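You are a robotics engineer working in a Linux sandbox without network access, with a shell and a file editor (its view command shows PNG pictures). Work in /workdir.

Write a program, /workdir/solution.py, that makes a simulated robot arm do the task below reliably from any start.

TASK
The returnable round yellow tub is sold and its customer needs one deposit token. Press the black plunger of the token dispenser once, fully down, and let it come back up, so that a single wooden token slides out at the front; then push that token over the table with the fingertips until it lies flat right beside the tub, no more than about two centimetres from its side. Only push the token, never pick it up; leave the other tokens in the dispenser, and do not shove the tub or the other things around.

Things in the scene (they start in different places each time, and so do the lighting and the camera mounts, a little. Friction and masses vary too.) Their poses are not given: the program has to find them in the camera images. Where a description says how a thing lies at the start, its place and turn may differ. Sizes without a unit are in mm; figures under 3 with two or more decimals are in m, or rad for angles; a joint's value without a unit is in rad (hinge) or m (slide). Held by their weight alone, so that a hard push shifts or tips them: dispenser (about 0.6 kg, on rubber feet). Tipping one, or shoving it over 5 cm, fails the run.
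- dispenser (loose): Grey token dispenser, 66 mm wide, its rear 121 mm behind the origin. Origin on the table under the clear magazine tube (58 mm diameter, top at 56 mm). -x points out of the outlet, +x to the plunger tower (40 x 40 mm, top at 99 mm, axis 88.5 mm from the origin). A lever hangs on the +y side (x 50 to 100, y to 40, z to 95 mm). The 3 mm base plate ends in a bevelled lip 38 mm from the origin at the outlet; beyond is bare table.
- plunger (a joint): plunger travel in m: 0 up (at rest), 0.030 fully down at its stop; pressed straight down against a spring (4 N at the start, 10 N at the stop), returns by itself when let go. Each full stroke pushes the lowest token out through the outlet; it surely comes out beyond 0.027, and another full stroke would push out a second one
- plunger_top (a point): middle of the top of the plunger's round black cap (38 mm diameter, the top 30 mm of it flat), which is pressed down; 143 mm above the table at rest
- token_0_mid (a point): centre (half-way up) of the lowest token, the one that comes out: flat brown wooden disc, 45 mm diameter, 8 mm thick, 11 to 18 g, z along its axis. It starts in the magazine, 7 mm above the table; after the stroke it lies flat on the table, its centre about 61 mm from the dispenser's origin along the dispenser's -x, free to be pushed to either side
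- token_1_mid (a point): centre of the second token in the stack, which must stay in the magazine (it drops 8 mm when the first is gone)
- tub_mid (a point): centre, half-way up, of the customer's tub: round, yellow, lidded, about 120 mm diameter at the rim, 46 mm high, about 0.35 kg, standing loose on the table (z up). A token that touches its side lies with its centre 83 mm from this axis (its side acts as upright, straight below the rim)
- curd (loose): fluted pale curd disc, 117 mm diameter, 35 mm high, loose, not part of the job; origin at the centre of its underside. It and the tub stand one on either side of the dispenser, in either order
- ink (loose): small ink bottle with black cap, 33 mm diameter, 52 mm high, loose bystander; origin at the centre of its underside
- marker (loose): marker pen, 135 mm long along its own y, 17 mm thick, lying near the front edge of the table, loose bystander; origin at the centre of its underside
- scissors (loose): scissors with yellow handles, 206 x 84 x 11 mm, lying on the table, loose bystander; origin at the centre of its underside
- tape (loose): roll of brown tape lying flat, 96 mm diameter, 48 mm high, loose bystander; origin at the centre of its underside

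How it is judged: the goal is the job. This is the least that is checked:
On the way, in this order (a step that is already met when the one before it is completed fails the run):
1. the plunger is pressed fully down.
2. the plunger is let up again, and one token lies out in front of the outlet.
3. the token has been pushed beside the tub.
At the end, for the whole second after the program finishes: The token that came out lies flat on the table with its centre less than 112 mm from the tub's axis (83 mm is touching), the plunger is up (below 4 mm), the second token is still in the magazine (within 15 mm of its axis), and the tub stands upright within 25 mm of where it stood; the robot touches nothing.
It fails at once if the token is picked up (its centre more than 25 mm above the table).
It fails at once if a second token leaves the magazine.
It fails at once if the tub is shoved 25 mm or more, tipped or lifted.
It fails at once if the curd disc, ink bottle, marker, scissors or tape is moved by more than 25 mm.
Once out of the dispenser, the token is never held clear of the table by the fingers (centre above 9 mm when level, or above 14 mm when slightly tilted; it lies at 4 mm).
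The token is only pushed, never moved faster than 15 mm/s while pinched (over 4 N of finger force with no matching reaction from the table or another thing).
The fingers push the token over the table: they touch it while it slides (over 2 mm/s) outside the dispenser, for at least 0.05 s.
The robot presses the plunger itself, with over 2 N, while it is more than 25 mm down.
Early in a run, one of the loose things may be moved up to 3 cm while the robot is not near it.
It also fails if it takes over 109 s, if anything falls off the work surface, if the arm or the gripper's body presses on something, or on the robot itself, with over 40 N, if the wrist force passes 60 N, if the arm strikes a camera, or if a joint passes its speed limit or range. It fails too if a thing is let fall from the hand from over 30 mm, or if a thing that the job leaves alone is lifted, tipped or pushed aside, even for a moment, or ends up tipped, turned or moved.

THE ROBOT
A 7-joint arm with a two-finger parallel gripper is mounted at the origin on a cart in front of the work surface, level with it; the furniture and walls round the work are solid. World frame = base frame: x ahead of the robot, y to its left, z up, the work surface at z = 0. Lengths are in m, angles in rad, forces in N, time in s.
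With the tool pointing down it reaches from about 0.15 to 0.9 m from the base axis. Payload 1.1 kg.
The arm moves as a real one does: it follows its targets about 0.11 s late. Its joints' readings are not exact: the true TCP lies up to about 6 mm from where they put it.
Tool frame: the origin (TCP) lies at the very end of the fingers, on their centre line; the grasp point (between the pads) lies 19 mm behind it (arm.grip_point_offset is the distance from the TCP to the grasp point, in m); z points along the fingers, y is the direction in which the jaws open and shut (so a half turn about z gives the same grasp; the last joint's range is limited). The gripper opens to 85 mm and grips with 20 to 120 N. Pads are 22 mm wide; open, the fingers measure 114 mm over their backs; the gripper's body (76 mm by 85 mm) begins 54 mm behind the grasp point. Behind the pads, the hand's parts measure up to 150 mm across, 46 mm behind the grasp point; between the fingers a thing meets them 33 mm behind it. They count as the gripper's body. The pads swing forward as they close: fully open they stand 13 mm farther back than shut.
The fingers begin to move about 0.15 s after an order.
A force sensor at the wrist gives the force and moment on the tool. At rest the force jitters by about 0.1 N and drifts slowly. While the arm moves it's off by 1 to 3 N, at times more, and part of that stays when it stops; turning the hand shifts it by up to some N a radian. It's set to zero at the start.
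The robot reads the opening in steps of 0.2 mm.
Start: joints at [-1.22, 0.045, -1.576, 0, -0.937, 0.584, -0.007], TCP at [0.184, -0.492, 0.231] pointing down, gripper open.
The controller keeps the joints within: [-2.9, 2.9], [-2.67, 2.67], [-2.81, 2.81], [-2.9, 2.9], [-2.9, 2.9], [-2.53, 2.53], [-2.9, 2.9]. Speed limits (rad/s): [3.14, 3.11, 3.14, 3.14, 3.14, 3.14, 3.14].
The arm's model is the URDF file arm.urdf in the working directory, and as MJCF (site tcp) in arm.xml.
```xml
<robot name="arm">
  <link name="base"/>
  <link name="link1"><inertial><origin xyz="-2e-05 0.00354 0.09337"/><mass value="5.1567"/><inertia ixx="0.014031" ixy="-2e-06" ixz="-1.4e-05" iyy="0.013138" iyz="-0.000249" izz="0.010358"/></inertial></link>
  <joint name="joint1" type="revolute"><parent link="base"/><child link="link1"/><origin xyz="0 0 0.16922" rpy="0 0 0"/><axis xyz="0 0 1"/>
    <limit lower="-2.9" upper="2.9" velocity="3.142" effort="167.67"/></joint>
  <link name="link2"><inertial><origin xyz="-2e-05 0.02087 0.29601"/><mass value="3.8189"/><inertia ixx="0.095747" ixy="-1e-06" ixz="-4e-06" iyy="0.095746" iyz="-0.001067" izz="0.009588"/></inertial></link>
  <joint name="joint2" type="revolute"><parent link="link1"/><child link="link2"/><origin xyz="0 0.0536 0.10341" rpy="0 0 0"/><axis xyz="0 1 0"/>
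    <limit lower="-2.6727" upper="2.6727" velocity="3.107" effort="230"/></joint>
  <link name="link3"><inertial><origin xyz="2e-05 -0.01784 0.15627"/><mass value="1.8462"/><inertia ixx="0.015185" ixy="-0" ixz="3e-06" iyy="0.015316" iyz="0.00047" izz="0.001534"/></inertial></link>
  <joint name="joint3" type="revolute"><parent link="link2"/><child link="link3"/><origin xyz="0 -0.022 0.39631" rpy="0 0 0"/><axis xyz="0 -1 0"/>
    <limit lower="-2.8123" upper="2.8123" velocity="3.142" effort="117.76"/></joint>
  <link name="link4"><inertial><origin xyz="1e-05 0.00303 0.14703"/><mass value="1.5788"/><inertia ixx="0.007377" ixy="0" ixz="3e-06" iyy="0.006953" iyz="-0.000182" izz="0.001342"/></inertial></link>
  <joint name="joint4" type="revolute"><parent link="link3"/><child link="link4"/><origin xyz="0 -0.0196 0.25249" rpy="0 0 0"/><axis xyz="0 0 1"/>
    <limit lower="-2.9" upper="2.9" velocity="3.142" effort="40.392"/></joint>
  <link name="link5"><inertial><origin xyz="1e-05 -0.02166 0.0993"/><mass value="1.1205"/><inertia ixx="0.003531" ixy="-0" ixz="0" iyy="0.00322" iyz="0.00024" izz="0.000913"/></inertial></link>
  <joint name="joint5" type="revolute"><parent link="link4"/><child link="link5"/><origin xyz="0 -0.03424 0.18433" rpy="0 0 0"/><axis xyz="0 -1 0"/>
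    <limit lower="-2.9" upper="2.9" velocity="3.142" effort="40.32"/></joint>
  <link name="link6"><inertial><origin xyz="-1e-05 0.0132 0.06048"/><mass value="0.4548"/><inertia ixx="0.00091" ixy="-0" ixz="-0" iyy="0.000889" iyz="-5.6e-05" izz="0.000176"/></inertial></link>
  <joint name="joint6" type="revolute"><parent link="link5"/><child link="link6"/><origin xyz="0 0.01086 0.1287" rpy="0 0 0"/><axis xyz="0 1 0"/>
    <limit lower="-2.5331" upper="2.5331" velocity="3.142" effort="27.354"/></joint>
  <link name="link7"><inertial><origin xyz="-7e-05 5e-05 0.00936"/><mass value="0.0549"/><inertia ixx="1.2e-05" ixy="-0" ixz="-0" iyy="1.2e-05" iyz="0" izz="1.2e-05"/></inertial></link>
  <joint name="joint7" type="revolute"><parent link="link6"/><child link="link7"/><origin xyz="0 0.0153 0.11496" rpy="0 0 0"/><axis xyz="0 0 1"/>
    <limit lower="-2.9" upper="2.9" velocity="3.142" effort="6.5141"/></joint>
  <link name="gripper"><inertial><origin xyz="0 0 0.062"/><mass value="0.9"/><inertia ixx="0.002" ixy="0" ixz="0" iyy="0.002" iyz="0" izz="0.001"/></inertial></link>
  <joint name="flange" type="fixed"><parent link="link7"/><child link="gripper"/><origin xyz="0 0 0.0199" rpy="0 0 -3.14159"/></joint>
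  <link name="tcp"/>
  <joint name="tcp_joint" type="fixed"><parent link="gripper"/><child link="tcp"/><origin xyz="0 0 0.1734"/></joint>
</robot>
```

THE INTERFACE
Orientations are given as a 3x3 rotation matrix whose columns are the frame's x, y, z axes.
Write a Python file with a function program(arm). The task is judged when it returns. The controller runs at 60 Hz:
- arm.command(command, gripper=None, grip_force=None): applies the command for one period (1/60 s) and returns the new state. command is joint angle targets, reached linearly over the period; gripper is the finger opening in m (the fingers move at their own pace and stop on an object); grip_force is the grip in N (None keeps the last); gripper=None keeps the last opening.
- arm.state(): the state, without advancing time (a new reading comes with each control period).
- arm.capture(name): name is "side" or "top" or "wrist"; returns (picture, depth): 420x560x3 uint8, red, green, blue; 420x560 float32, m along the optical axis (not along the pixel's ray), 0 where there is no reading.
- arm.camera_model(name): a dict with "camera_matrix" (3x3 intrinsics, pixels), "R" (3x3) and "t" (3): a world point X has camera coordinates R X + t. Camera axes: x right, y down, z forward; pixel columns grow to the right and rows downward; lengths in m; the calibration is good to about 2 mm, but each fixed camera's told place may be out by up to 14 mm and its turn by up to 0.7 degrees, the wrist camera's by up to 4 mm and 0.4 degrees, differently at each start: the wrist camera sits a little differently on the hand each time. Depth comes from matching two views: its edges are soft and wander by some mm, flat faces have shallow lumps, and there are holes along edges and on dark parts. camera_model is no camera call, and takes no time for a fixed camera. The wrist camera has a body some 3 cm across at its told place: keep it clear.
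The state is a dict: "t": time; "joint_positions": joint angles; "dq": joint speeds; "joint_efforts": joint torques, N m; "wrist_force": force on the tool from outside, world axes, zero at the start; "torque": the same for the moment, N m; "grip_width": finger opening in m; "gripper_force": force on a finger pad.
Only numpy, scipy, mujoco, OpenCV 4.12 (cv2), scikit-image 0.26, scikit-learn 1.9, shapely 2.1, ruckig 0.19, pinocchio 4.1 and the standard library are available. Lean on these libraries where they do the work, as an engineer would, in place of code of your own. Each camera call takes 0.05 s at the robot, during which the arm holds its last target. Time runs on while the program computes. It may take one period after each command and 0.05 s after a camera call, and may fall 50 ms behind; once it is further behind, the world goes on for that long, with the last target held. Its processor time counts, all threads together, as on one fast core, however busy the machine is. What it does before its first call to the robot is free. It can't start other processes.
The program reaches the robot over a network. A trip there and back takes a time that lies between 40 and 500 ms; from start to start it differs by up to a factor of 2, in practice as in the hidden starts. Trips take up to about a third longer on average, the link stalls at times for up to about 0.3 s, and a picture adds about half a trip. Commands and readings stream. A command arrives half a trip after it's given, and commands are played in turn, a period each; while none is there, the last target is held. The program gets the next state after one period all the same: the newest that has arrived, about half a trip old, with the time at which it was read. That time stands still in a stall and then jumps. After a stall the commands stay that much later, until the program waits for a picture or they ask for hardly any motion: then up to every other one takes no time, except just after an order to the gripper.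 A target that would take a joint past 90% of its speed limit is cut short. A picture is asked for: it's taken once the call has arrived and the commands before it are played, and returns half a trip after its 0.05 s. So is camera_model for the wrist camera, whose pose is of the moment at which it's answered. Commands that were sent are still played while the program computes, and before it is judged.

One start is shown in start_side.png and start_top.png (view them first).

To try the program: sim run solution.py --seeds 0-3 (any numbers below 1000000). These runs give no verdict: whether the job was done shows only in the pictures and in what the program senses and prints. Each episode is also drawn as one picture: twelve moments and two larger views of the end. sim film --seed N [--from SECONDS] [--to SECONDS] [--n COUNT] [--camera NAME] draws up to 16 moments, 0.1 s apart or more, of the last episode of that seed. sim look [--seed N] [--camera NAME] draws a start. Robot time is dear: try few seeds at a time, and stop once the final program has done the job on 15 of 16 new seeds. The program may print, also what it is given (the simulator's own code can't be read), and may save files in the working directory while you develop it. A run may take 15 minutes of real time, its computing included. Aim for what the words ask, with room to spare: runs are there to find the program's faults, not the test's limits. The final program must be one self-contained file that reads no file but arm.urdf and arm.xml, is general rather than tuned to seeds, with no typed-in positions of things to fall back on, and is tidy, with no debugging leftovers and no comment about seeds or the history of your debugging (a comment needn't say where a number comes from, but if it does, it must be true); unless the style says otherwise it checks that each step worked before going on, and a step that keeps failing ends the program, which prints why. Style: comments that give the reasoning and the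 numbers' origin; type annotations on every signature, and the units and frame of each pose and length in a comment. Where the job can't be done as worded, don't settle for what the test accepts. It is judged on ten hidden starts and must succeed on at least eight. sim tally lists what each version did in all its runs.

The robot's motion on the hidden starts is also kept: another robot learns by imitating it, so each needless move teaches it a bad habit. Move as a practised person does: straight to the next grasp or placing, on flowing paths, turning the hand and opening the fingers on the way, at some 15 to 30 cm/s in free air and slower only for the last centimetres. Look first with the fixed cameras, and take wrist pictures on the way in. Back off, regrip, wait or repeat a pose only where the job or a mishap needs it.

View /workdir/start_side.png

View /workdir/start_top.png

```bash
cd /workdir; ls -la; cat arm.xml; sim --help; sim run --help; sim look --help; sim film --help; nproc
```

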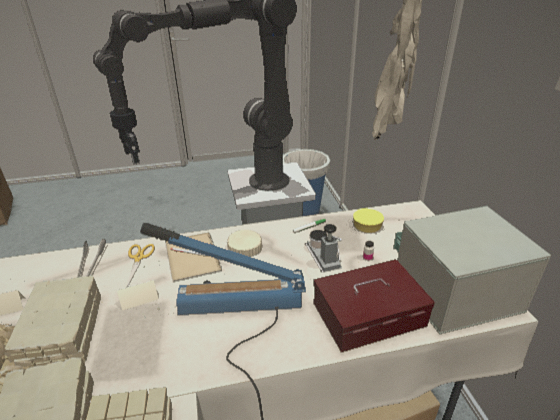

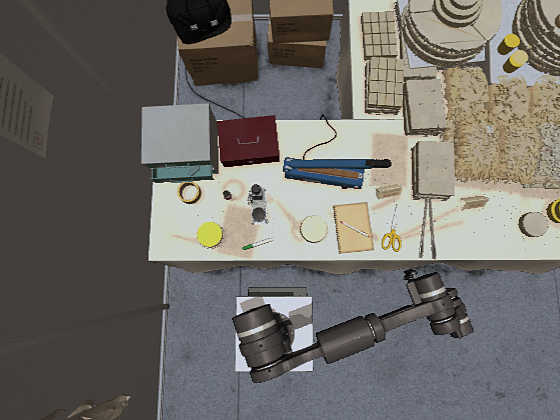

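```text
total 780
drwxr-xr-x  3 agent agent   4096 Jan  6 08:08 .
drwxr-xr-x 23 root  root    4096 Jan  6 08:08 ..
-rw-r--r--  1 agent agent   3468 Jan  1  1970 arm.urdf
-rw-r--r--  1 agent agent   2405 Jan  1  1970 arm.xml
drwxr-xr-x  2 agent agent   4096 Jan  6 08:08 pics
-rw-r--r--  1 agent agent 383074 Jan  1  1970 start_side.png
-rw-r--r--  1 agent agent 391103 Jan  1  1970 start_top.png
<mujoco model="arm">
  <compiler angle="radian" eulerseq="XYZ"/>
  <worldbody>
    <body name="link1" pos="0 0 0.16922" euler="0 0 0">
      <joint name="joint1" axis="0 0 1" range="-2.9 2.9" armature="4.3"/>
      <inertial pos="-2e-05 0.00354 0.09337" mass="5.1567" fullinertia="0.014031 0.013138 0.010358 -2e-06 -1.4e-05 -0.000249"/>
      <body name="link2" pos="0 0.0536 0.10341" euler="0 0 0">
        <joint name="joint2" axis="0 1 0" range="-2.6727 2.6727" armature="7.18"/>
        <inertial pos="-2e-05 0.02087 0.29601" mass="3.8189" fullinertia="0.095747 0.095746 0.009588 -1e-06 -4e-06 -0.001067"/>
        <body name="link3" pos="0 -0.022 0.39631" euler="0 0 0">
          <joint name="joint3" axis="0 -1 0" range="-2.8123 2.8123" armature="2.51"/>
          <inertial pos="2e-05 -0.01784 0.15627" mass="1.8462" fullinertia="0.015185 0.015316 0.001534 -0 3e-06 0.00047"/>
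          <body name="link4" pos="0 -0.0196 0.25249" euler="0 0 0">
            <joint name="joint4" axis="0 0 1" range="-2.9 2.9" armature="0.595"/>
            <inertial pos="1e-05 0.00303 0.14703" mass="1.5788" fullinertia="0.007377 0.006953 0.001342 0 3e-06 -0.000182"/>
            <body name="link5" pos="0 -0.03424 0.18433" euler="0 0 0">
              <joint name="joint5" axis="0 -1 0" range="-2.9 2.9" armature="0.262"/>
              <inertial pos="1e-05 -0.02166 0.0993" mass="1.1205" fullinertia="0.003531 0.00322 0.000913 -0 0 0.00024"/>
              <body name="link6" pos="0 0.01086 0.1287" euler="0 0 0">
                <joint name="joint6" axis="0 1 0" range="-2.5331 2.5331" armature="0.147"/>
                <inertial pos="-1e-05 0.0132 0.06048" mass="0.4548" fullinertia="0.00091 0.000889 0.000176 -0 -0 -5.6e-05"/>
                <body name="link7" pos="0 0.0153 0.11496" euler="0 0 0">
                  <joint name="joint7" axis="0 0 1" range="-2.9 2.9" armature="0.0121"/>
                  <inertial pos="-7e-05 5e-05 0.00936" mass="0.0549" fullinertia="1.2e-05 1.2e-05 1.2e-05 -0 -0 0"/>
                  <body name="gripper" pos="0 0 0.0199" euler="0 0 -3.14159">
                    <inertial pos="0 0 0.062" mass="0.9" diaginertia="0.002 0.002 0.001"/>
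                    <site name="tcp" pos="0 0 0.1734"/>
                  </body>
                </body>
              </body>
            </body>
          </body>
        </body>
      </body>
    </body>
  </worldbody>
</mujoco>usage: sim [-h] {run,look,film,tally} ...

positional arguments:
  {run,look,film,tally}

options:
  -h, --help            show this help message and exit
usage: sim run [-h] [--seeds SEEDS] [--film] program

positional arguments:
  program

options:
  -h, --help     show this help message and exit
  --seeds SEEDS
  --film
usage: sim look [-h] [--seed SEED] [--camera CAMERA]

options:
  -h, --help       show this help message and exit
  --seed SEED
  --camera CAMERA
usage: sim film [-h] [--seed SEED] [--from START] [--to STOP] [--n N]
                [--camera CAMERA]

options:
  -h, --help       show this help message and exit
  --seed SEED
  --from START
  --to STOP
  --n N
  --camera CAMERA
4
```

```bash
cd /workdir; mkdir -p dev; cat > dev/grab.py <<'E'
import numpy as np, pickle, time
def program(arm):
    d={}
    for n in ("top","side","wrist"):
        t=arm.state()["t"]
        d[n]=arm.capture(n)+(arm.camera_model(n),)
        print(n,t,arm.state()["t"])
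    d["state"]=arm.state()
    k=int(abs(d["top"][2]["t"][0])*1e7)%100000
    print(k,d["state"],[d[n][2] for n in ("top","side","wrist")])
    pickle.dump(d,open(f"/workdir/dev/g_{time.time():.0f}_{k}.pkl","wb"))
E
time sim run dev/grab.py --seeds 0-7; ls dev pics
```

```text
seed 0: ran (2.93 s)
  peaks (forces smoothed over 0.04 s; joint_speed as a share of its limit): {'wrist_N': 0.06, 'joint_speed': 0.0}
  printed:
    top 0.0 0.2667
    side 0.2667 0.7167
    wrist 0.7167 1.475
    10700 {'t': 1.475, 'joint_positions': array([-1.22049537e+00,  4.51996677e-02, -1.57573235e+00,  7.41696270e-05,
           -9.36933439e-01,  5.84401123e-01, -7.49640952e-03]), 'dq': array([-1.49226583e-03,  5.50563371e-04,  1.63334651e-05, -2.50608324e-03,
           -1.45853205e-03, -5.71240947e-04, -3.91846735e-03]), 'joint_efforts': array([-1.16315917e-03, -3.27415912e+01,  2.70696647e+01, -6.71127361e-01,
            1.57911647e+00, -1.77067723e-02,  3.06359408e-03]), 'wrist_force': array([-0.1484164, -0.1713059, -0.1678779]), 'torque': array([-0.00669288,  0.00070207,  0.00041918]), 'gripper_force': 0.0, 'grip_width': 0.08534399999999999} [{'camera_matrix': array([[370.1521111 ,   0.        , 283.19391099],
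           [  0.        , 370.1521111 , 211.47838129],
           [  0.        ,   0.        ,   1.        ]]), 'R': array([[-0.00308251, -0.99999425,  0.0014134 ],
           [-0.98601499,  0.00280389, -0.16663309],
           [ 0.16662817, -0.00190728, -0.98601796]]), 't': array([-0.04107001,  0.52002363,  1.51927913])}, {'camera_matrix': array([[424.54667551,   0.        , 284.57786642],
           [  0.        , 424.54667551, 220.15722429],
           [  0.        ,   0.        ,   1.        ]]), 'R': array([[ 0.20137978,  0.97944543, -0.01152531],
           [ 0.53898097, -0.12062722, -0.83363577],
           [-0.81789101,  0.16166546, -0.55219433]]), 't': array([-0.0252262 , -0.17094659,  1.77709083])}, {'camera_matrix': array([[307.95432996,   0.        , 281.69471327],
           [  0.        , 307.95432996, 205.01866434],
           [  0.        ,   0.        ,   1.        ]]), 'R': array([[-9.36823881e-01, -3.49801394e-01, -1.08932627e-05],
           [-3.33472762e-01,  8.93083799e-01,  3.01988817e-01],
           [-1.05626380e-01,  2.82913968e-01, -9.53311468e-01]]), 't': array([0.0131932 , 0.46011276, 0.53839739])}]
seed 1: ran (3.31 s)
  peaks (forces smoothed over 0.04 s; joint_speed as a share of its limit): {'wrist_N': 0.06, 'joint_speed': 0.0}
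  printed:
    top 0.0 0.3833
    side 0.3833 0.8333
    wrist 0.8333 1.8583
    84580 {'t': 1.8583, 'joint_positions': array([-1.22049633e+00,  4.51987061e-02, -1.57573188e+00,  6.90235329e-05,
           -9.36935680e-01,  5.84399298e-01, -7.49674825e-03]), 'dq': array([ 2.11185742e-03,  4.09271986e-04,  1.60802902e-03, -1.61158625e-03,
            2.04737590e-03,  7.50107171e-04,  6.16525632e-05]), 'joint_efforts': array([-2.11087021e-03, -3.27426473e+01,  2.70596797e+01, -6.74631832e-01,
            1.57320315e+00, -1.43185965e-02,  1.67460609e-03]), 'wrist_force': array([0.03170755, 0.15606797, 0.01746819]), 'torque': array([-0.00122211,  0.00106011,  0.00314609]), 'gripper_force': 0.0, 'grip_width': 0.08534399999999999} [{'camera_matrix': array([[370.1521111 ,   0.        , 283.19391099],
           [  0.        , 370.1521111 , 211.47838129],
           [  0.        ,   0.        ,   1.        ]]), 'R': array([[-1.88310504e-02, -9.99819222e-01, -2.62957022e-03],
           [-9.89109716e-01,  1.90131894e-02, -1.45946798e-01],
           [ 1.45970411e-01, -1.47398059e-04, -9.89288945e-01]]), 't': array([-0.03845807,  0.47724306,  1.52064877])}, {'camera_matrix': array([[424.54667551,   0.        , 284.57786642],
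           [  0.        , 424.54667551, 220.15722429],
           [  0.        ,   0.        ,   1.        ]]), 'R': array([[ 0.19046083,  0.98162988, -0.01128921],
           [ 0.55889774, -0.11787995, -0.82081522],
           [-0.80706752,  0.15002363, -0.57108224]]), 't': array([-0.01507571, -0.20143012,  1.80039326])}, {'camera_matrix': array([[307.95432996,   0.        , 281.69471327],
           [  0.        , 307.95432996, 205.01866434],
           [  0.        ,   0.        ,   1.        ]]), 'R': array([[-9.36823969e-01, -3.49801159e-01, -1.07736207e-05],
           [-3.33472528e-01,  8.93083958e-01,  3.01988605e-01],
           [-1.05626342e-01,  2.82913756e-01, -9.53311535e-01]]), 't': array([0.01319022, 0.46011282, 0.53839661])}]
seed 2: ran (3.08 s)
  peaks (forces smoothed over 0.04 s; joint_speed as a share of its limit): {'wrist_N': 0.06, 'joint_speed': 0.0}
  printed:
    top 0.0 0.3333
    side 0.3333 0.8167
    wrist 0.8167 1.625
    56379 {'t': 1.625, 'joint_positions': array([-1.22049974e+00,  4.51988523e-02, -1.57573685e+00,  7.78731284e-05,
           -9.36933113e-01,  5.84399667e-01, -7.49577046e-03]), 'dq': array([ 1.97556358e-03, -4.37009121e-05,  1.71468179e-03, -3.70633374e-03,
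            1.91423542e-03, -1.75310651e-03, -1.46074791e-04]), 'joint_efforts': array([-1.98398378e-03, -3.27372214e+01,  2.70588334e+01, -6.79539961e-01,
            1.57140975e+00, -1.49990060e-02, -2.76622276e-04]), 'wrist_force': array([-0.068949  , -0.16344256, -0.19008387]), 'torque': array([ 0.00228719, -0.00031744,  0.00374749]), 'gripper_force': 0.0, 'grip_width': 0.08534399999999999} [{'camera_matrix': array([[370.1521111 ,   0.        , 283.19391099],
           [  0.        , 370.1521111 , 211.47838129],
           [  0.        ,   0.        ,   1.        ]]), 'R': array([[-0.03032702, -0.99949301, -0.0096947 ],
           [-0.9854807 ,  0.0315201 , -0.16683605],
           [ 0.16705704,  0.0044943 , -0.98593699]]), 't': array([-0.03563798,  0.50985548,  1.54878273])}, {'camera_matrix': array([[424.54667551,   0.        , 284.57786642],
           [  0.        , 424.54667551, 220.15722429],
           [  0.        ,   0.        ,   1.        ]]), 'R': array([[ 0.22233362,  0.97493871, -0.00789082],
           [ 0.55173198, -0.1324864 , -0.82343134],
           [-0.80384052,  0.17872285, -0.56736105]]), 't': array([-0.07139443, -0.19892996,  1.80402947])}, {'camera_matrix': array([[307.95432996,   0.        , 281.69471327],
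           [  0.        , 307.95432996, 205.01866434],
           [  0.        ,   0.        ,   1.        ]]), 'R': array([[-9.36823900e-01, -3.49801344e-01, -1.07846677e-05],
           [-3.33472708e-01,  8.93083893e-01,  3.01988597e-01],
           [-1.05626386e-01,  2.82913732e-01, -9.53311537e-01]]), 't': array([0.01318293, 0.4601144 , 0.53839806])}]
seed 3: ran (2.89 s)
  peaks (forces smoothed over 0.04 s; joint_speed as a share of its limit): {'wrist_N': 0.06, 'joint_speed': 0.0}
  printed:
    top 0.0 0.3167
    side 0.3167 0.725
    wrist 0.725 1.4667
    64303 {'t': 1.4667, 'joint_positions': array([-1.22049463e+00,  4.52008668e-02, -1.57573247e+00,  7.50623737e-05,
           -9.36932971e-01,  5.84402125e-01, -7.49758267e-03]), 'dq': array([ 2.28867825e-03, -3.32491361e-03,  2.21351912e-03, -9.53841899e-04,
            2.29896143e-04,  1.56833980e-03, -1.24002293e-05]), 'joint_efforts': array([-6.39069727e-04, -3.27393608e+01,  2.70612640e+01, -6.78234281e-01,
            1.57725063e+00, -2.03939178e-02,  1.61074334e-03]), 'wrist_force': array([-0.03072337,  0.06036063, -0.07833502]), 'torque': array([-0.00505187,  0.00842208,  0.00111208]), 'gripper_force': 0.0, 'grip_width': 0.08534399999999999} [{'camera_matrix': array([[370.1521111 ,   0.        , 283.19391099],
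           [  0.        , 370.1521111 , 211.47838129],
           [  0.        ,   0.        ,   1.        ]]), 'R': array([[-1.20540707e-02, -9.99927171e-01,  5.93541962e-04],
           [-9.88312258e-01,  1.18238382e-02, -1.51983809e-01],
           [ 1.51965722e-01, -2.41862838e-03, -9.88382805e-01]]), 't': array([-0.05643035,  0.49857185,  1.54711296])}, {'camera_matrix': array([[424.54667551,   0.        , 284.57786642],
           [  0.        , 424.54667551, 220.15722429],
           [  0.        ,   0.        ,   1.        ]]), 'R': array([[ 0.21210275,  0.97716985,  0.01230867],
           [ 0.56983867, -0.11343622, -0.8138895 ],
           [-0.79391203,  0.17964216, -0.5808893 ]]), 't': array([-0.06762814, -0.21714351,  1.77858257])}, {'camera_matrix': array([[307.95432996,   0.        , 281.69471327],
           [  0.        , 307.95432996, 205.01866434],
           [  0.        ,   0.        ,   1.        ]]), 'R': array([[-9.36823910e-01, -3.49801318e-01, -1.08102825e-05],
           [-3.33472659e-01,  8.93083814e-01,  3.01988887e-01],
           [-1.05626456e-01,  2.82914014e-01, -9.53311446e-01]]), 't': array([0.01319   , 0.46011271, 0.53839662])}]
seed 4: ran (3.34 s)
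  peaks (forces smoothed over 0.04 s; joint_speed as a share of its limit): {'wrist_N': 0.06, 'joint_speed': 0.0}
  printed:
    top 0.0 0.4083
    side 0.4083 0.9667
    wrist 0.9667 1.8917
    27961 {'t': 1.8917, 'joint_positions': array([-1.22049923e+00,  4.52032363e-02, -1.57573534e+00,  7.67427114e-05,
           -9.36937042e-01,  5.84402303e-01, -7.49966041e-03]), 'dq': array([ 0.00365252, -0.00045653, -0.00060762, -0.00061281, -0.0006932 ,
           -0.00016165, -0.00071981]), 'joint_efforts': array([-3.63709612e-03, -3.27471012e+01,  2.70612146e+01, -6.80551953e-01,
            1.57490095e+00, -1.46537202e-02,  2.44992332e-03]), 'wrist_force': array([-0.01200079,  0.01343311, -0.03048137]), 'torque': array([-0.00300427, -0.00180068,  0.00242055]), 'gripper_force': 0.0, 'grip_width': 0.08534399999999999} [{'camera_matrix': array([[370.1521111 ,   0.        , 283.19391099],
           [  0.        , 370.1521111 , 211.47838129],
           [  0.        ,   0.        ,   1.        ]]), 'R': array([[-0.03783173, -0.99928318,  0.00137513],
           [-0.98504576,  0.03706117, -0.1682597 ],
           [ 0.16808813, -0.00772012, -0.98574174]]), 't': array([-0.04279615,  0.51492402,  1.50172538])}, {'camera_matrix': array([[424.54667551,   0.        , 284.57786642],
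           [  0.        , 424.54667551, 220.15722429],
           [  0.        ,   0.        ,   1.        ]]), 'R': array([[ 0.16620798,  0.98576801,  0.02522568],
           [ 0.56234322, -0.07373927, -0.82360951],
           [-0.81002778,  0.15107596, -0.56659601]]), 't': array([-0.00405082, -0.18518503,  1.79293326])}, {'camera_matrix': array([[307.95432996,   0.        , 281.69471327],
           [  0.        , 307.95432996, 205.01866434],
           [  0.        ,   0.        ,   1.        ]]), 'R': array([[-9.36823940e-01, -3.49801237e-01, -1.07922541e-05],
           [-3.33472580e-01,  8.93083853e-01,  3.01988858e-01],
           [-1.05626438e-01,  2.82913991e-01, -9.53311455e-01]]), 't': array([0.01319159, 0.46011235, 0.53839618])}]
seed 5: ran (2.98 s)
  peaks (forces smoothed over 0.04 s; joint_speed as a share of its limit): {'wrist_N': 0.06, 'joint_speed': 0.0}
  printed:
    top 0.0 0.4333
    side 0.4333 0.875
    wrist 0.875 1.55
    63059 {'t': 1.55, 'joint_positions': array([-1.22049955e+00,  4.51966604e-02, -1.57573425e+00,  7.73223480e-05,
           -9.36932211e-01,  5.84402375e-01, -7.49831003e-03]), 'dq': array([ 0.0028448 ,  0.00177513,  0.00045582,  0.00312165,  0.00033127,
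           -0.00042109, -0.00173611]), 'joint_efforts': array([-9.19416426e-04, -3.27433652e+01,  2.70616776e+01, -6.74717876e-01,
            1.57516389e+00, -2.07067844e-02, -6.86883566e-04]), 'wrist_force': array([0.07440367, 0.05194711, 0.1376626 ]), 'torque': array([-0.00778515, -0.001217  , -0.00232367]), 'gripper_force': 0.0, 'grip_width': 0.08534399999999999} [{'camera_matrix': array([[370.1521111 ,   0.        , 283.19391099],
           [  0.        , 370.1521111 , 211.47838129],
           [  0.        ,   0.        ,   1.        ]]), 'R': array([[-2.50445649e-02, -9.99686273e-01,  3.53046100e-04],
           [-9.84285863e-01,  2.45969940e-02, -1.74860882e-01],
           [ 1.74797339e-01, -4.72681299e-03, -9.84593087e-01]]), 't': array([-0.04630597,  0.50743368,  1.53426354])}, {'camera_matrix': array([[424.54667551,   0.        , 284.57786642],
           [  0.        , 424.54667551, 220.15722429],
           [  0.        ,   0.        ,   1.        ]]), 'R': array([[ 0.22491235,  0.97431508, -0.01116049],
           [ 0.53972687, -0.13411123, -0.8310891 ],
           [-0.81123939,  0.18089859, -0.5560273 ]]), 't': array([-0.06215078, -0.1800827 ,  1.8044855 ])}, {'camera_matrix': array([[307.95432996,   0.        , 281.69471327],
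           [  0.        , 307.95432996, 205.01866434],
           [  0.        ,   0.        ,   1.        ]]), 'R': array([[-9.36823902e-01, -3.49801340e-01, -1.08921337e-05],
           [-3.33472708e-01,  8.93083812e-01,  3.01988836e-01],
           [-1.05626372e-01,  2.82913992e-01, -9.53311461e-01]]), 't': array([0.01318472, 0.46011421, 0.53839838])}]
seed 6: ran (3.33 s)
  peaks (forces smoothed over 0.04 s; joint_speed as a share of its limit): {'wrist_N': 0.06, 'joint_speed': 0.0}
  printed:
    top 0.0 0.3917
    side 0.3917 0.95
    wrist 0.95 1.875
    8495 {'t': 1.875, 'joint_positions': array([-1.22050149e+00,  4.52022511e-02, -1.57573102e+00,  7.71802306e-05,
           -9.36931677e-01,  5.84403213e-01, -7.50566698e-03]), 'dq': array([-0.00023168, -0.00015197,  0.00233357,  0.00041142, -0.0012269 ,
            0.00099803, -0.00049049]), 'joint_efforts': array([ 4.78464744e-04, -3.27462444e+01,  2.70592327e+01, -6.79315220e-01,
            1.57356216e+00, -1.74068559e-02, -1.85725646e-03]), 'wrist_force': array([0.05369483, 0.14641448, 0.07820673]), 'torque': array([ 0.00419958, -0.00148994, -0.00446209]), 'gripper_force': 0.0, 'grip_width': 0.08534399999999999} [{'camera_matrix': array([[370.1521111 ,   0.        , 283.19391099],
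           [  0.        , 370.1521111 , 211.47838129],
           [  0.        ,   0.        ,   1.        ]]), 'R': array([[ 2.67662692e-02, -9.99633889e-01,  3.95668258e-03],
           [-9.86222263e-01, -2.70531200e-02, -1.63198578e-01],
           [ 1.63245870e-01,  4.66048628e-04, -9.86585307e-01]]), 't': array([-0.08084955,  0.49137795,  1.54622262])}, {'camera_matrix': array([[424.54667551,   0.        , 284.57786642],
           [  0.        , 424.54667551, 220.15722429],
           [  0.        ,   0.        ,   1.        ]]), 'R': array([[ 0.22949345,  0.97330184,  0.00403524],
           [ 0.56633091, -0.13016026, -0.81383512],
           [-0.791582  ,  0.18905511, -0.58108184]]), 't': array([-0.08601414, -0.20725708,  1.7852009 ])}, {'camera_matrix': array([[307.95432996,   0.        , 281.69471327],
           [  0.        , 307.95432996, 205.01866434],
           [  0.        ,   0.        ,   1.        ]]), 'R': array([[-9.36823904e-01, -3.49801334e-01, -1.09644714e-05],
           [-3.33472770e-01,  8.93083932e-01,  3.01988415e-01],
           [-1.05626158e-01,  2.82913623e-01, -9.53311595e-01]]), 't': array([0.01319062, 0.46011281, 0.53839611])}]
seed 7: ran (2.67 s)
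  peaks (forces smoothed over 0.04 s; joint_speed as a share of its limit): {'wrist_N': 0.06, 'joint_speed': 0.0}
  printed:
    top 0.0 0.275
    side 0.275 0.6833
    wrist 0.6833 1.2667
    33390 {'t': 1.2667, 'joint_positions': array([-1.22049722e+00,  4.51988542e-02, -1.57573527e+00,  7.44657073e-05,
           -9.36934452e-01,  5.84400903e-01, -7.49837022e-03]), 'dq': array([-0.00098469,  0.00157056, -0.00030192,  0.00062573, -0.00096416,
            0.00057271,  0.00111097]), 'joint_efforts': array([ 6.86510584e-03, -3.27419827e+01,  2.70602825e+01, -6.82908205e-01,
            1.57608147e+00, -2.04863231e-02, -4.94381073e-03]), 'wrist_force': array([-0.16407606,  0.04237196,  0.01083578]), 'torque': array([-0.00086802,  0.00307903, -0.00651552]), 'gripper_force': 0.0, 'grip_width': 0.08534399999999999} [{'camera_matrix': array([[370.1521111 ,   0.        , 283.19391099],
           [  0.        , 370.1521111 , 211.47838129],
           [  0.        ,   0.        ,   1.        ]]), 'R': array([[-0.01207186, -0.99969682,  0.02146015],
           [-0.98701207,  0.00847495, -0.16042243],
           [ 0.16019192, -0.02311803, -0.98681513]]), 't': array([-0.07333901,  0.49808908,  1.51115027])}, {'camera_matrix': array([[424.54667551,   0.        , 284.57786642],
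           [  0.        , 424.54667551, 220.15722429],
           [  0.        ,   0.        ,   1.        ]]), 'R': array([[ 0.20015733,  0.97958844,  0.01853455],
           [ 0.54487426, -0.09557106, -0.83305355],
           [-0.81427826,  0.17684077, -0.55288177]]), 't': array([-0.03418533, -0.17550014,  1.77833205])}, {'camera_matrix': array([[307.95432996,   0.        , 281.69471327],
           [  0.        , 307.95432996, 205.01866434],
           [  0.        ,   0.        ,   1.        ]]), 'R': array([[-9.36823903e-01, -3.49801336e-01, -1.09310496e-05],
           [-3.33472702e-01,  8.93083773e-01,  3.01988960e-01],
           [-1.05626380e-01,  2.82914122e-01, -9.53311422e-01]]), 't': array([0.01318993, 0.46011129, 0.53839396])}]
8 run
dev:
g_1799222934_64303.pkl
g_1799222935_10700.pkl
g_1799222935_56379.pkl
g_1799222935_84580.pkl
g_1799222946_63059.pkl
g_1799222947_27961.pkl
g_1799222947_33390.pkl
g_1799222947_8495.pkl
grab.py

pics:

real	0m26.929s
user	0m0.045s
sys	0m0.004s
```

```bash
cd /workdir/dev; i=0; for k in 10700 84580 56379 64303 27961 63059 8495 33390; do mv g_*_$k.pkl g$i.pkl; i=$((i+1)); done
cat > ortho.py <<'E'
import numpy as np,pickle,cv2
def cloud(dep,m):
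    K=m['camera_matrix'];v,u=np.mgrid[:dep.shape[0],:dep.shape[1]]
    c=np.stack([(u-K[0,2])/K[0,0]*dep,(v-K[1,2])/K[1,1]*dep,dep],-1)
    return (c-m['t'])@m['R']
if __name__=="__main__":
  rows=[];r2=[]
  for i in range(8):
    d=pickle.load(open(f'g{i}.pkl','rb'))
    im,dep,m=d['top']
    X,Y=np.meshgrid(np.arange(.72,.2,-.00125),np.arange(.5,-.3,-.00125),indexing='ij')
    P=np.stack([X,Y,0*X],-1)@m['R'].T+m['t'];P=P@m['camera_matrix'].T
    u=(P[...,0]/P[...,2]).astype('f');v=(P[...,1]/P[...,2]).astype('f')
    o=cv2.remap(im,u,v,cv2.INTER_CUBIC)[...,::-1]
    z=cloud(dep,m)[...,2].astype('f');z[dep==0]=-1
    z=cv2.remap(z,u,v,cv2.INTER_NEAREST)
    zz=cv2.applyColorMap(np.clip((z+.02)/.18*255,0,255).astype('uint8'),cv2.COLORMAP_TURBO);zz[z<-.5]=0
    rows.append(o);r2.append(zz)
  cv2.imwrite('o.png',np.vstack([np.hstack(rows[i:i+2]) for i in range(0,8,2)]))
  cv2.imwrite('z.png',np.vstack([np.hstack(r2[i:i+2]) for i in range(0,8,2)]))
E
python3 ortho.py
```

View /workdir/dev/o.png

View /workdir/dev/z.png

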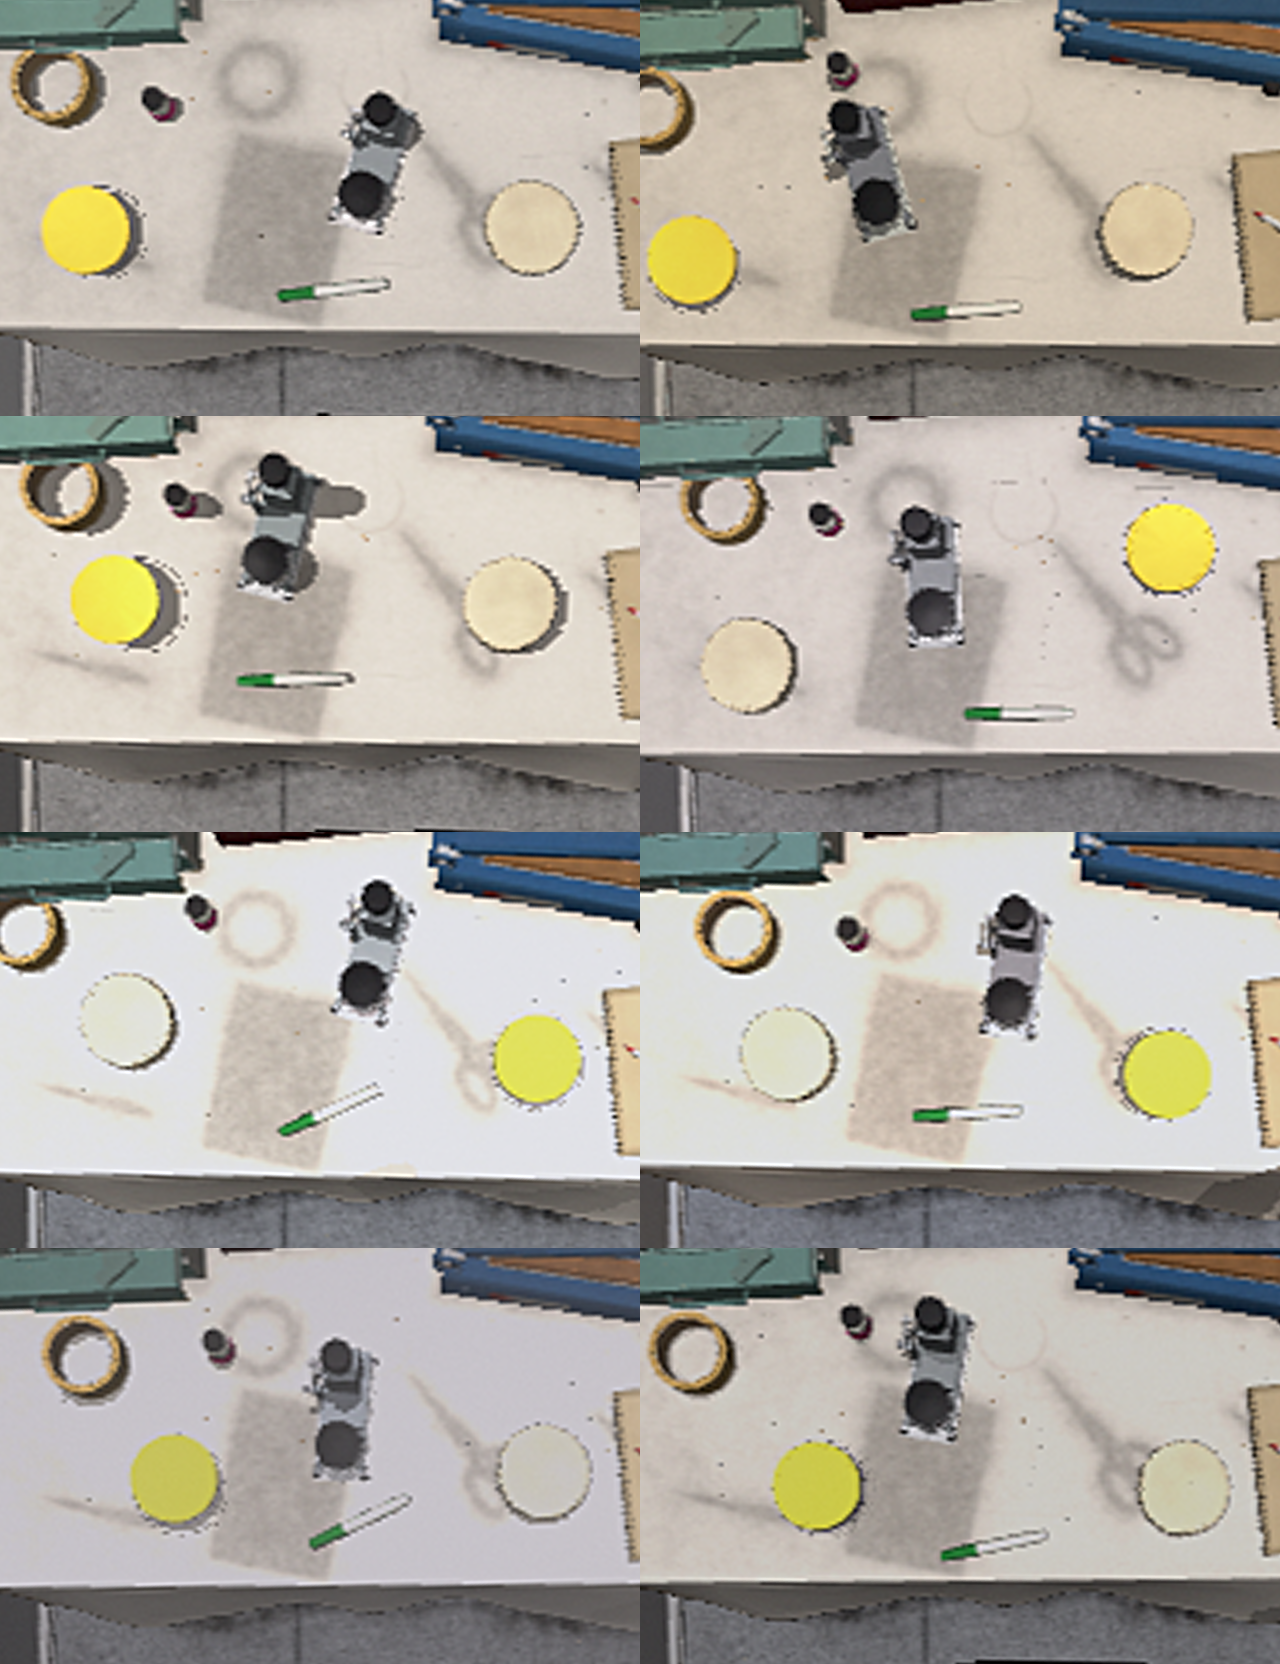

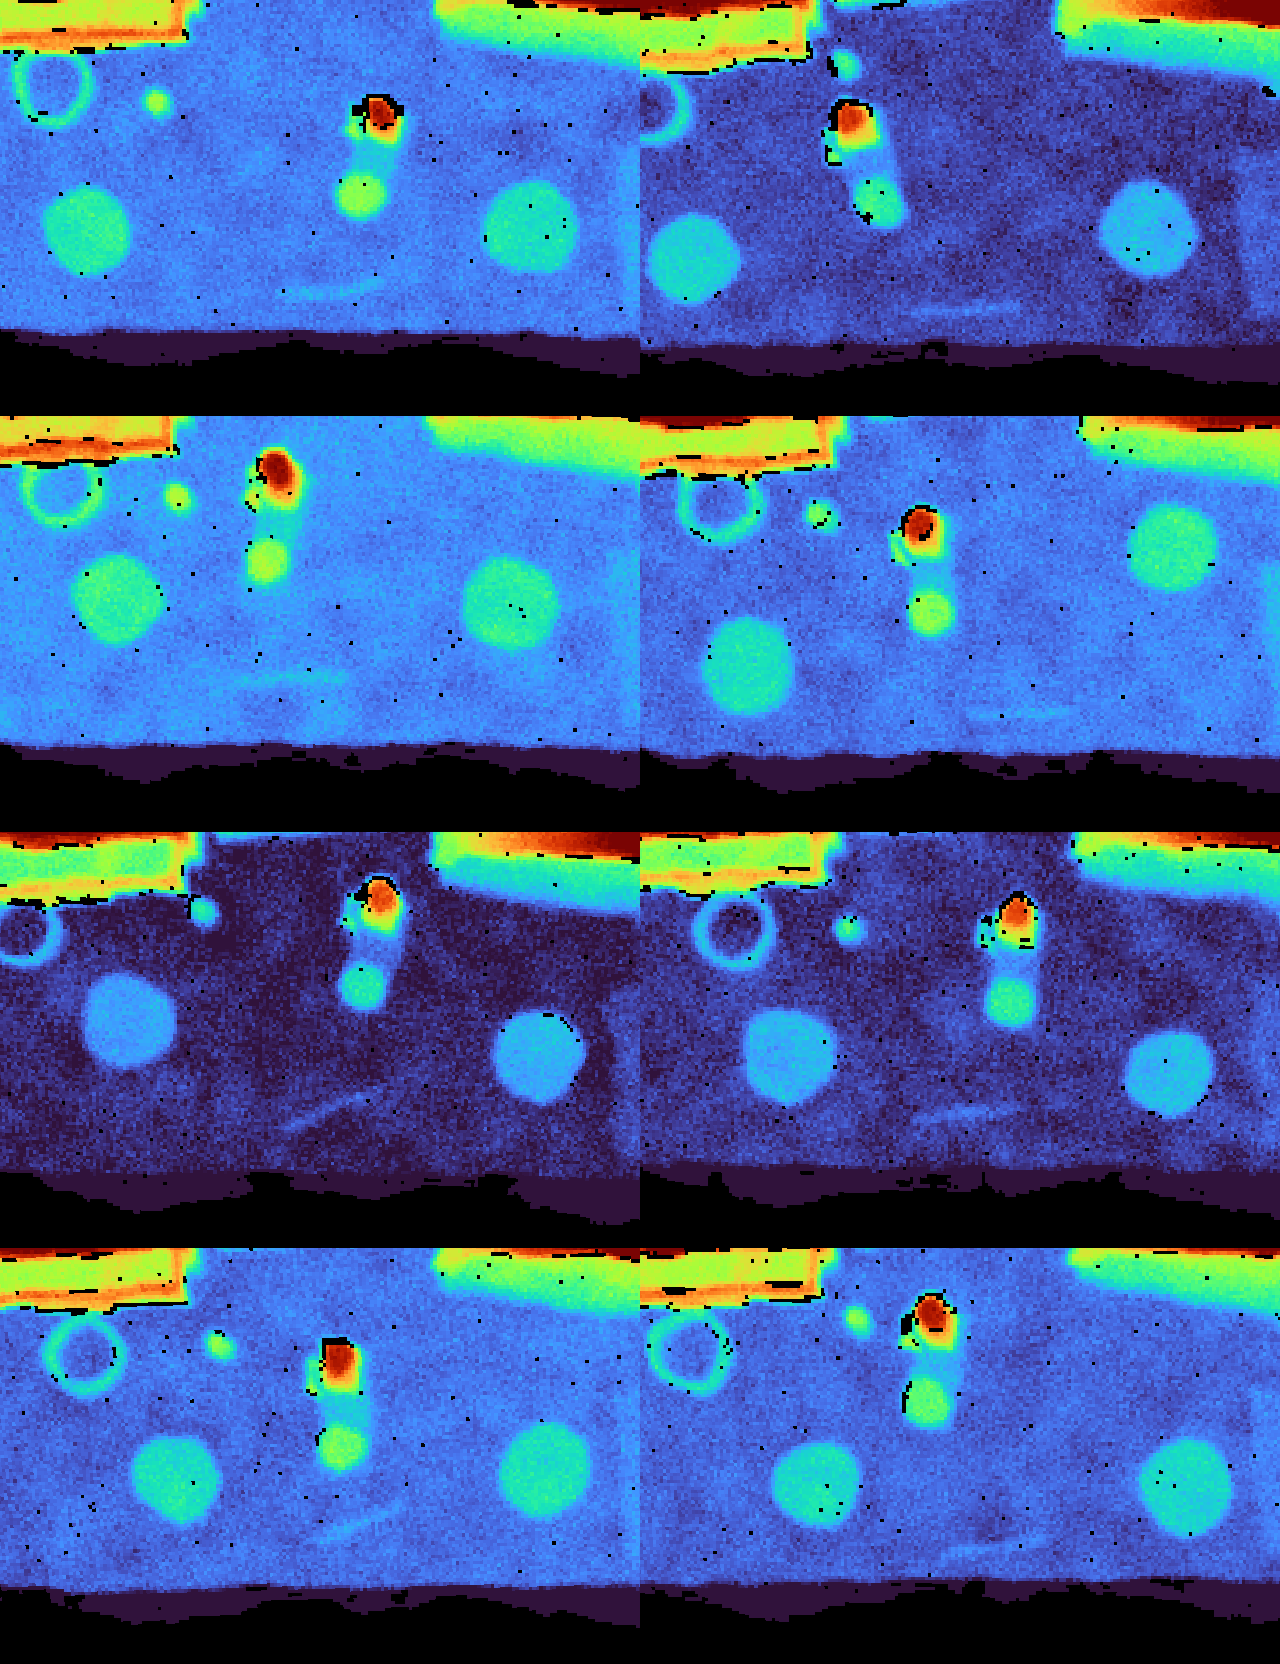

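```bash
cd /workdir/dev; cat > a.py <<'E'
from ortho import *
import mujoco
d=pickle.load(open('g0.pkl','rb'))
M=mujoco.MjModel.from_xml_path('../arm.xml');D=mujoco.MjData(M);D.qpos[:]=d['state']['joint_positions'];mujoco.mj_forward(M,D)
R=D.site_xmat[0].reshape(3,3);p=D.site_xpos[0];m=d['wrist'][2]
print(R,p,R.T@(-m['R'].T@m['t']-p),m['R']@R)
for n in('top','side'):print(-d[n][2]['R'].T@d[n][2]['t'])
P=cloud(*d['top'][1:]);P=P[d['top'][1]>0]
np.set_printoptions(linewidth=200)
ys=np.arange(.55,-.6,-.05);print('    ',(ys*100).round().astype(int))
for x in np.arange(.9,.2,-.05):
  print('%.2f'%x,np.array([int(100*np.max(P[(abs(P[:,0]-x)<.025)&(abs(P[:,1]-y)<.025),2],initial=-.09)) for y in ys]))
cv2.imwrite('w.png',d['wrist'][0][...,::-1])
E
python3 a.py
```

View /workdir/dev/w.png

```text
[[ 3.50205949e-01 -9.36672711e-01 -1.61696584e-04]
 [-9.36672483e-01 -3.50205977e-01  6.58416137e-04]
 [-6.73347538e-04 -7.91245071e-05 -9.99999770e-01]] [ 0.18384666 -0.49166846  0.2309945 ] [ 0.07621325 -0.01292187 -0.14336747] [[-4.31949134e-04  9.99999904e-01 -6.79404005e-05]
 [-9.53514508e-01 -4.32343430e-04 -3.01346805e-01]
 [-3.01346806e-01 -6.53843341e-05  9.53514603e-01]]
[ 0.2594698  -0.03963017  1.5847477 ]
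[ 1.55068362 -0.28320734  0.83850154]
     [ 55  50  45  40  35  30  25  20  15  10   5   0  -5 -10 -15 -20 -25 -30 -35 -40 -45 -50 -55]
0.90 [16 21 21 21 21 21 21 10 10 10 10 10  2  1  2  1  1  1  1  1  1  1  1]
0.85 [15 21 21 21 21 21 21 10 10 10 10 10  3  1  1  1  1  1  1  1  1  1  1]
0.80 [15 21 21 21 21 21 21 10 10 10 11 10  7  1  1  1  1  2  1  1  1  1  1]
0.75 [-7 21 21 21 21 21 21 10 10 11 11 11  9  9  4  4  8  5  7  3  3  4  2]
0.70 [ 2 21 21 21 21 21 21 10  7  1  1  1  9 12 15 17 19 21 21  8 21  4  1]
0.65 [ 1 12 12 16 12 13 12  1  2  1  2  1  5  6  6 17 20 22 25 28 28  2  2]
0.60 [0 2 5 5 1 7 1 2 2 1 3 1 1 1 1 1 1 4 6 4 5 6 5]
0.55 [ 0  1  5  5  2  7  1  1  2  1 15 15  1  1  1  1  1  2  2  2  1  1  2]
0.50 [0 1 1 4 3 1 1 2 2 3 6 5 1 1 4 3 2 2 2 2 1 1 1]
0.45 [1 1 4 5 5 1 1 1 1 4 6 6 1 4 4 4 2 2 2 2 1 2 1]
0.40 [1 2 3 5 5 1 1 1 1 2 1 1 1 5 4 5 2 2 2 3 1 2 2]
0.35 [1 1 1 2 1 1 1 1 2 2 3 2 1 1 1 1 1 2 2 2 1 2 1]
0.30 [1 1 1 1 1 1 2 1 1 1 1 1 1 1 1 1 1 2 1 1 1 1 1]
0.25 [-9 -9 -9 -9 -9 -9 -9 -9 -9 -9 -9 -9 -9 -9 -9 -9 -9 -9 68 69 67 42 14]
```

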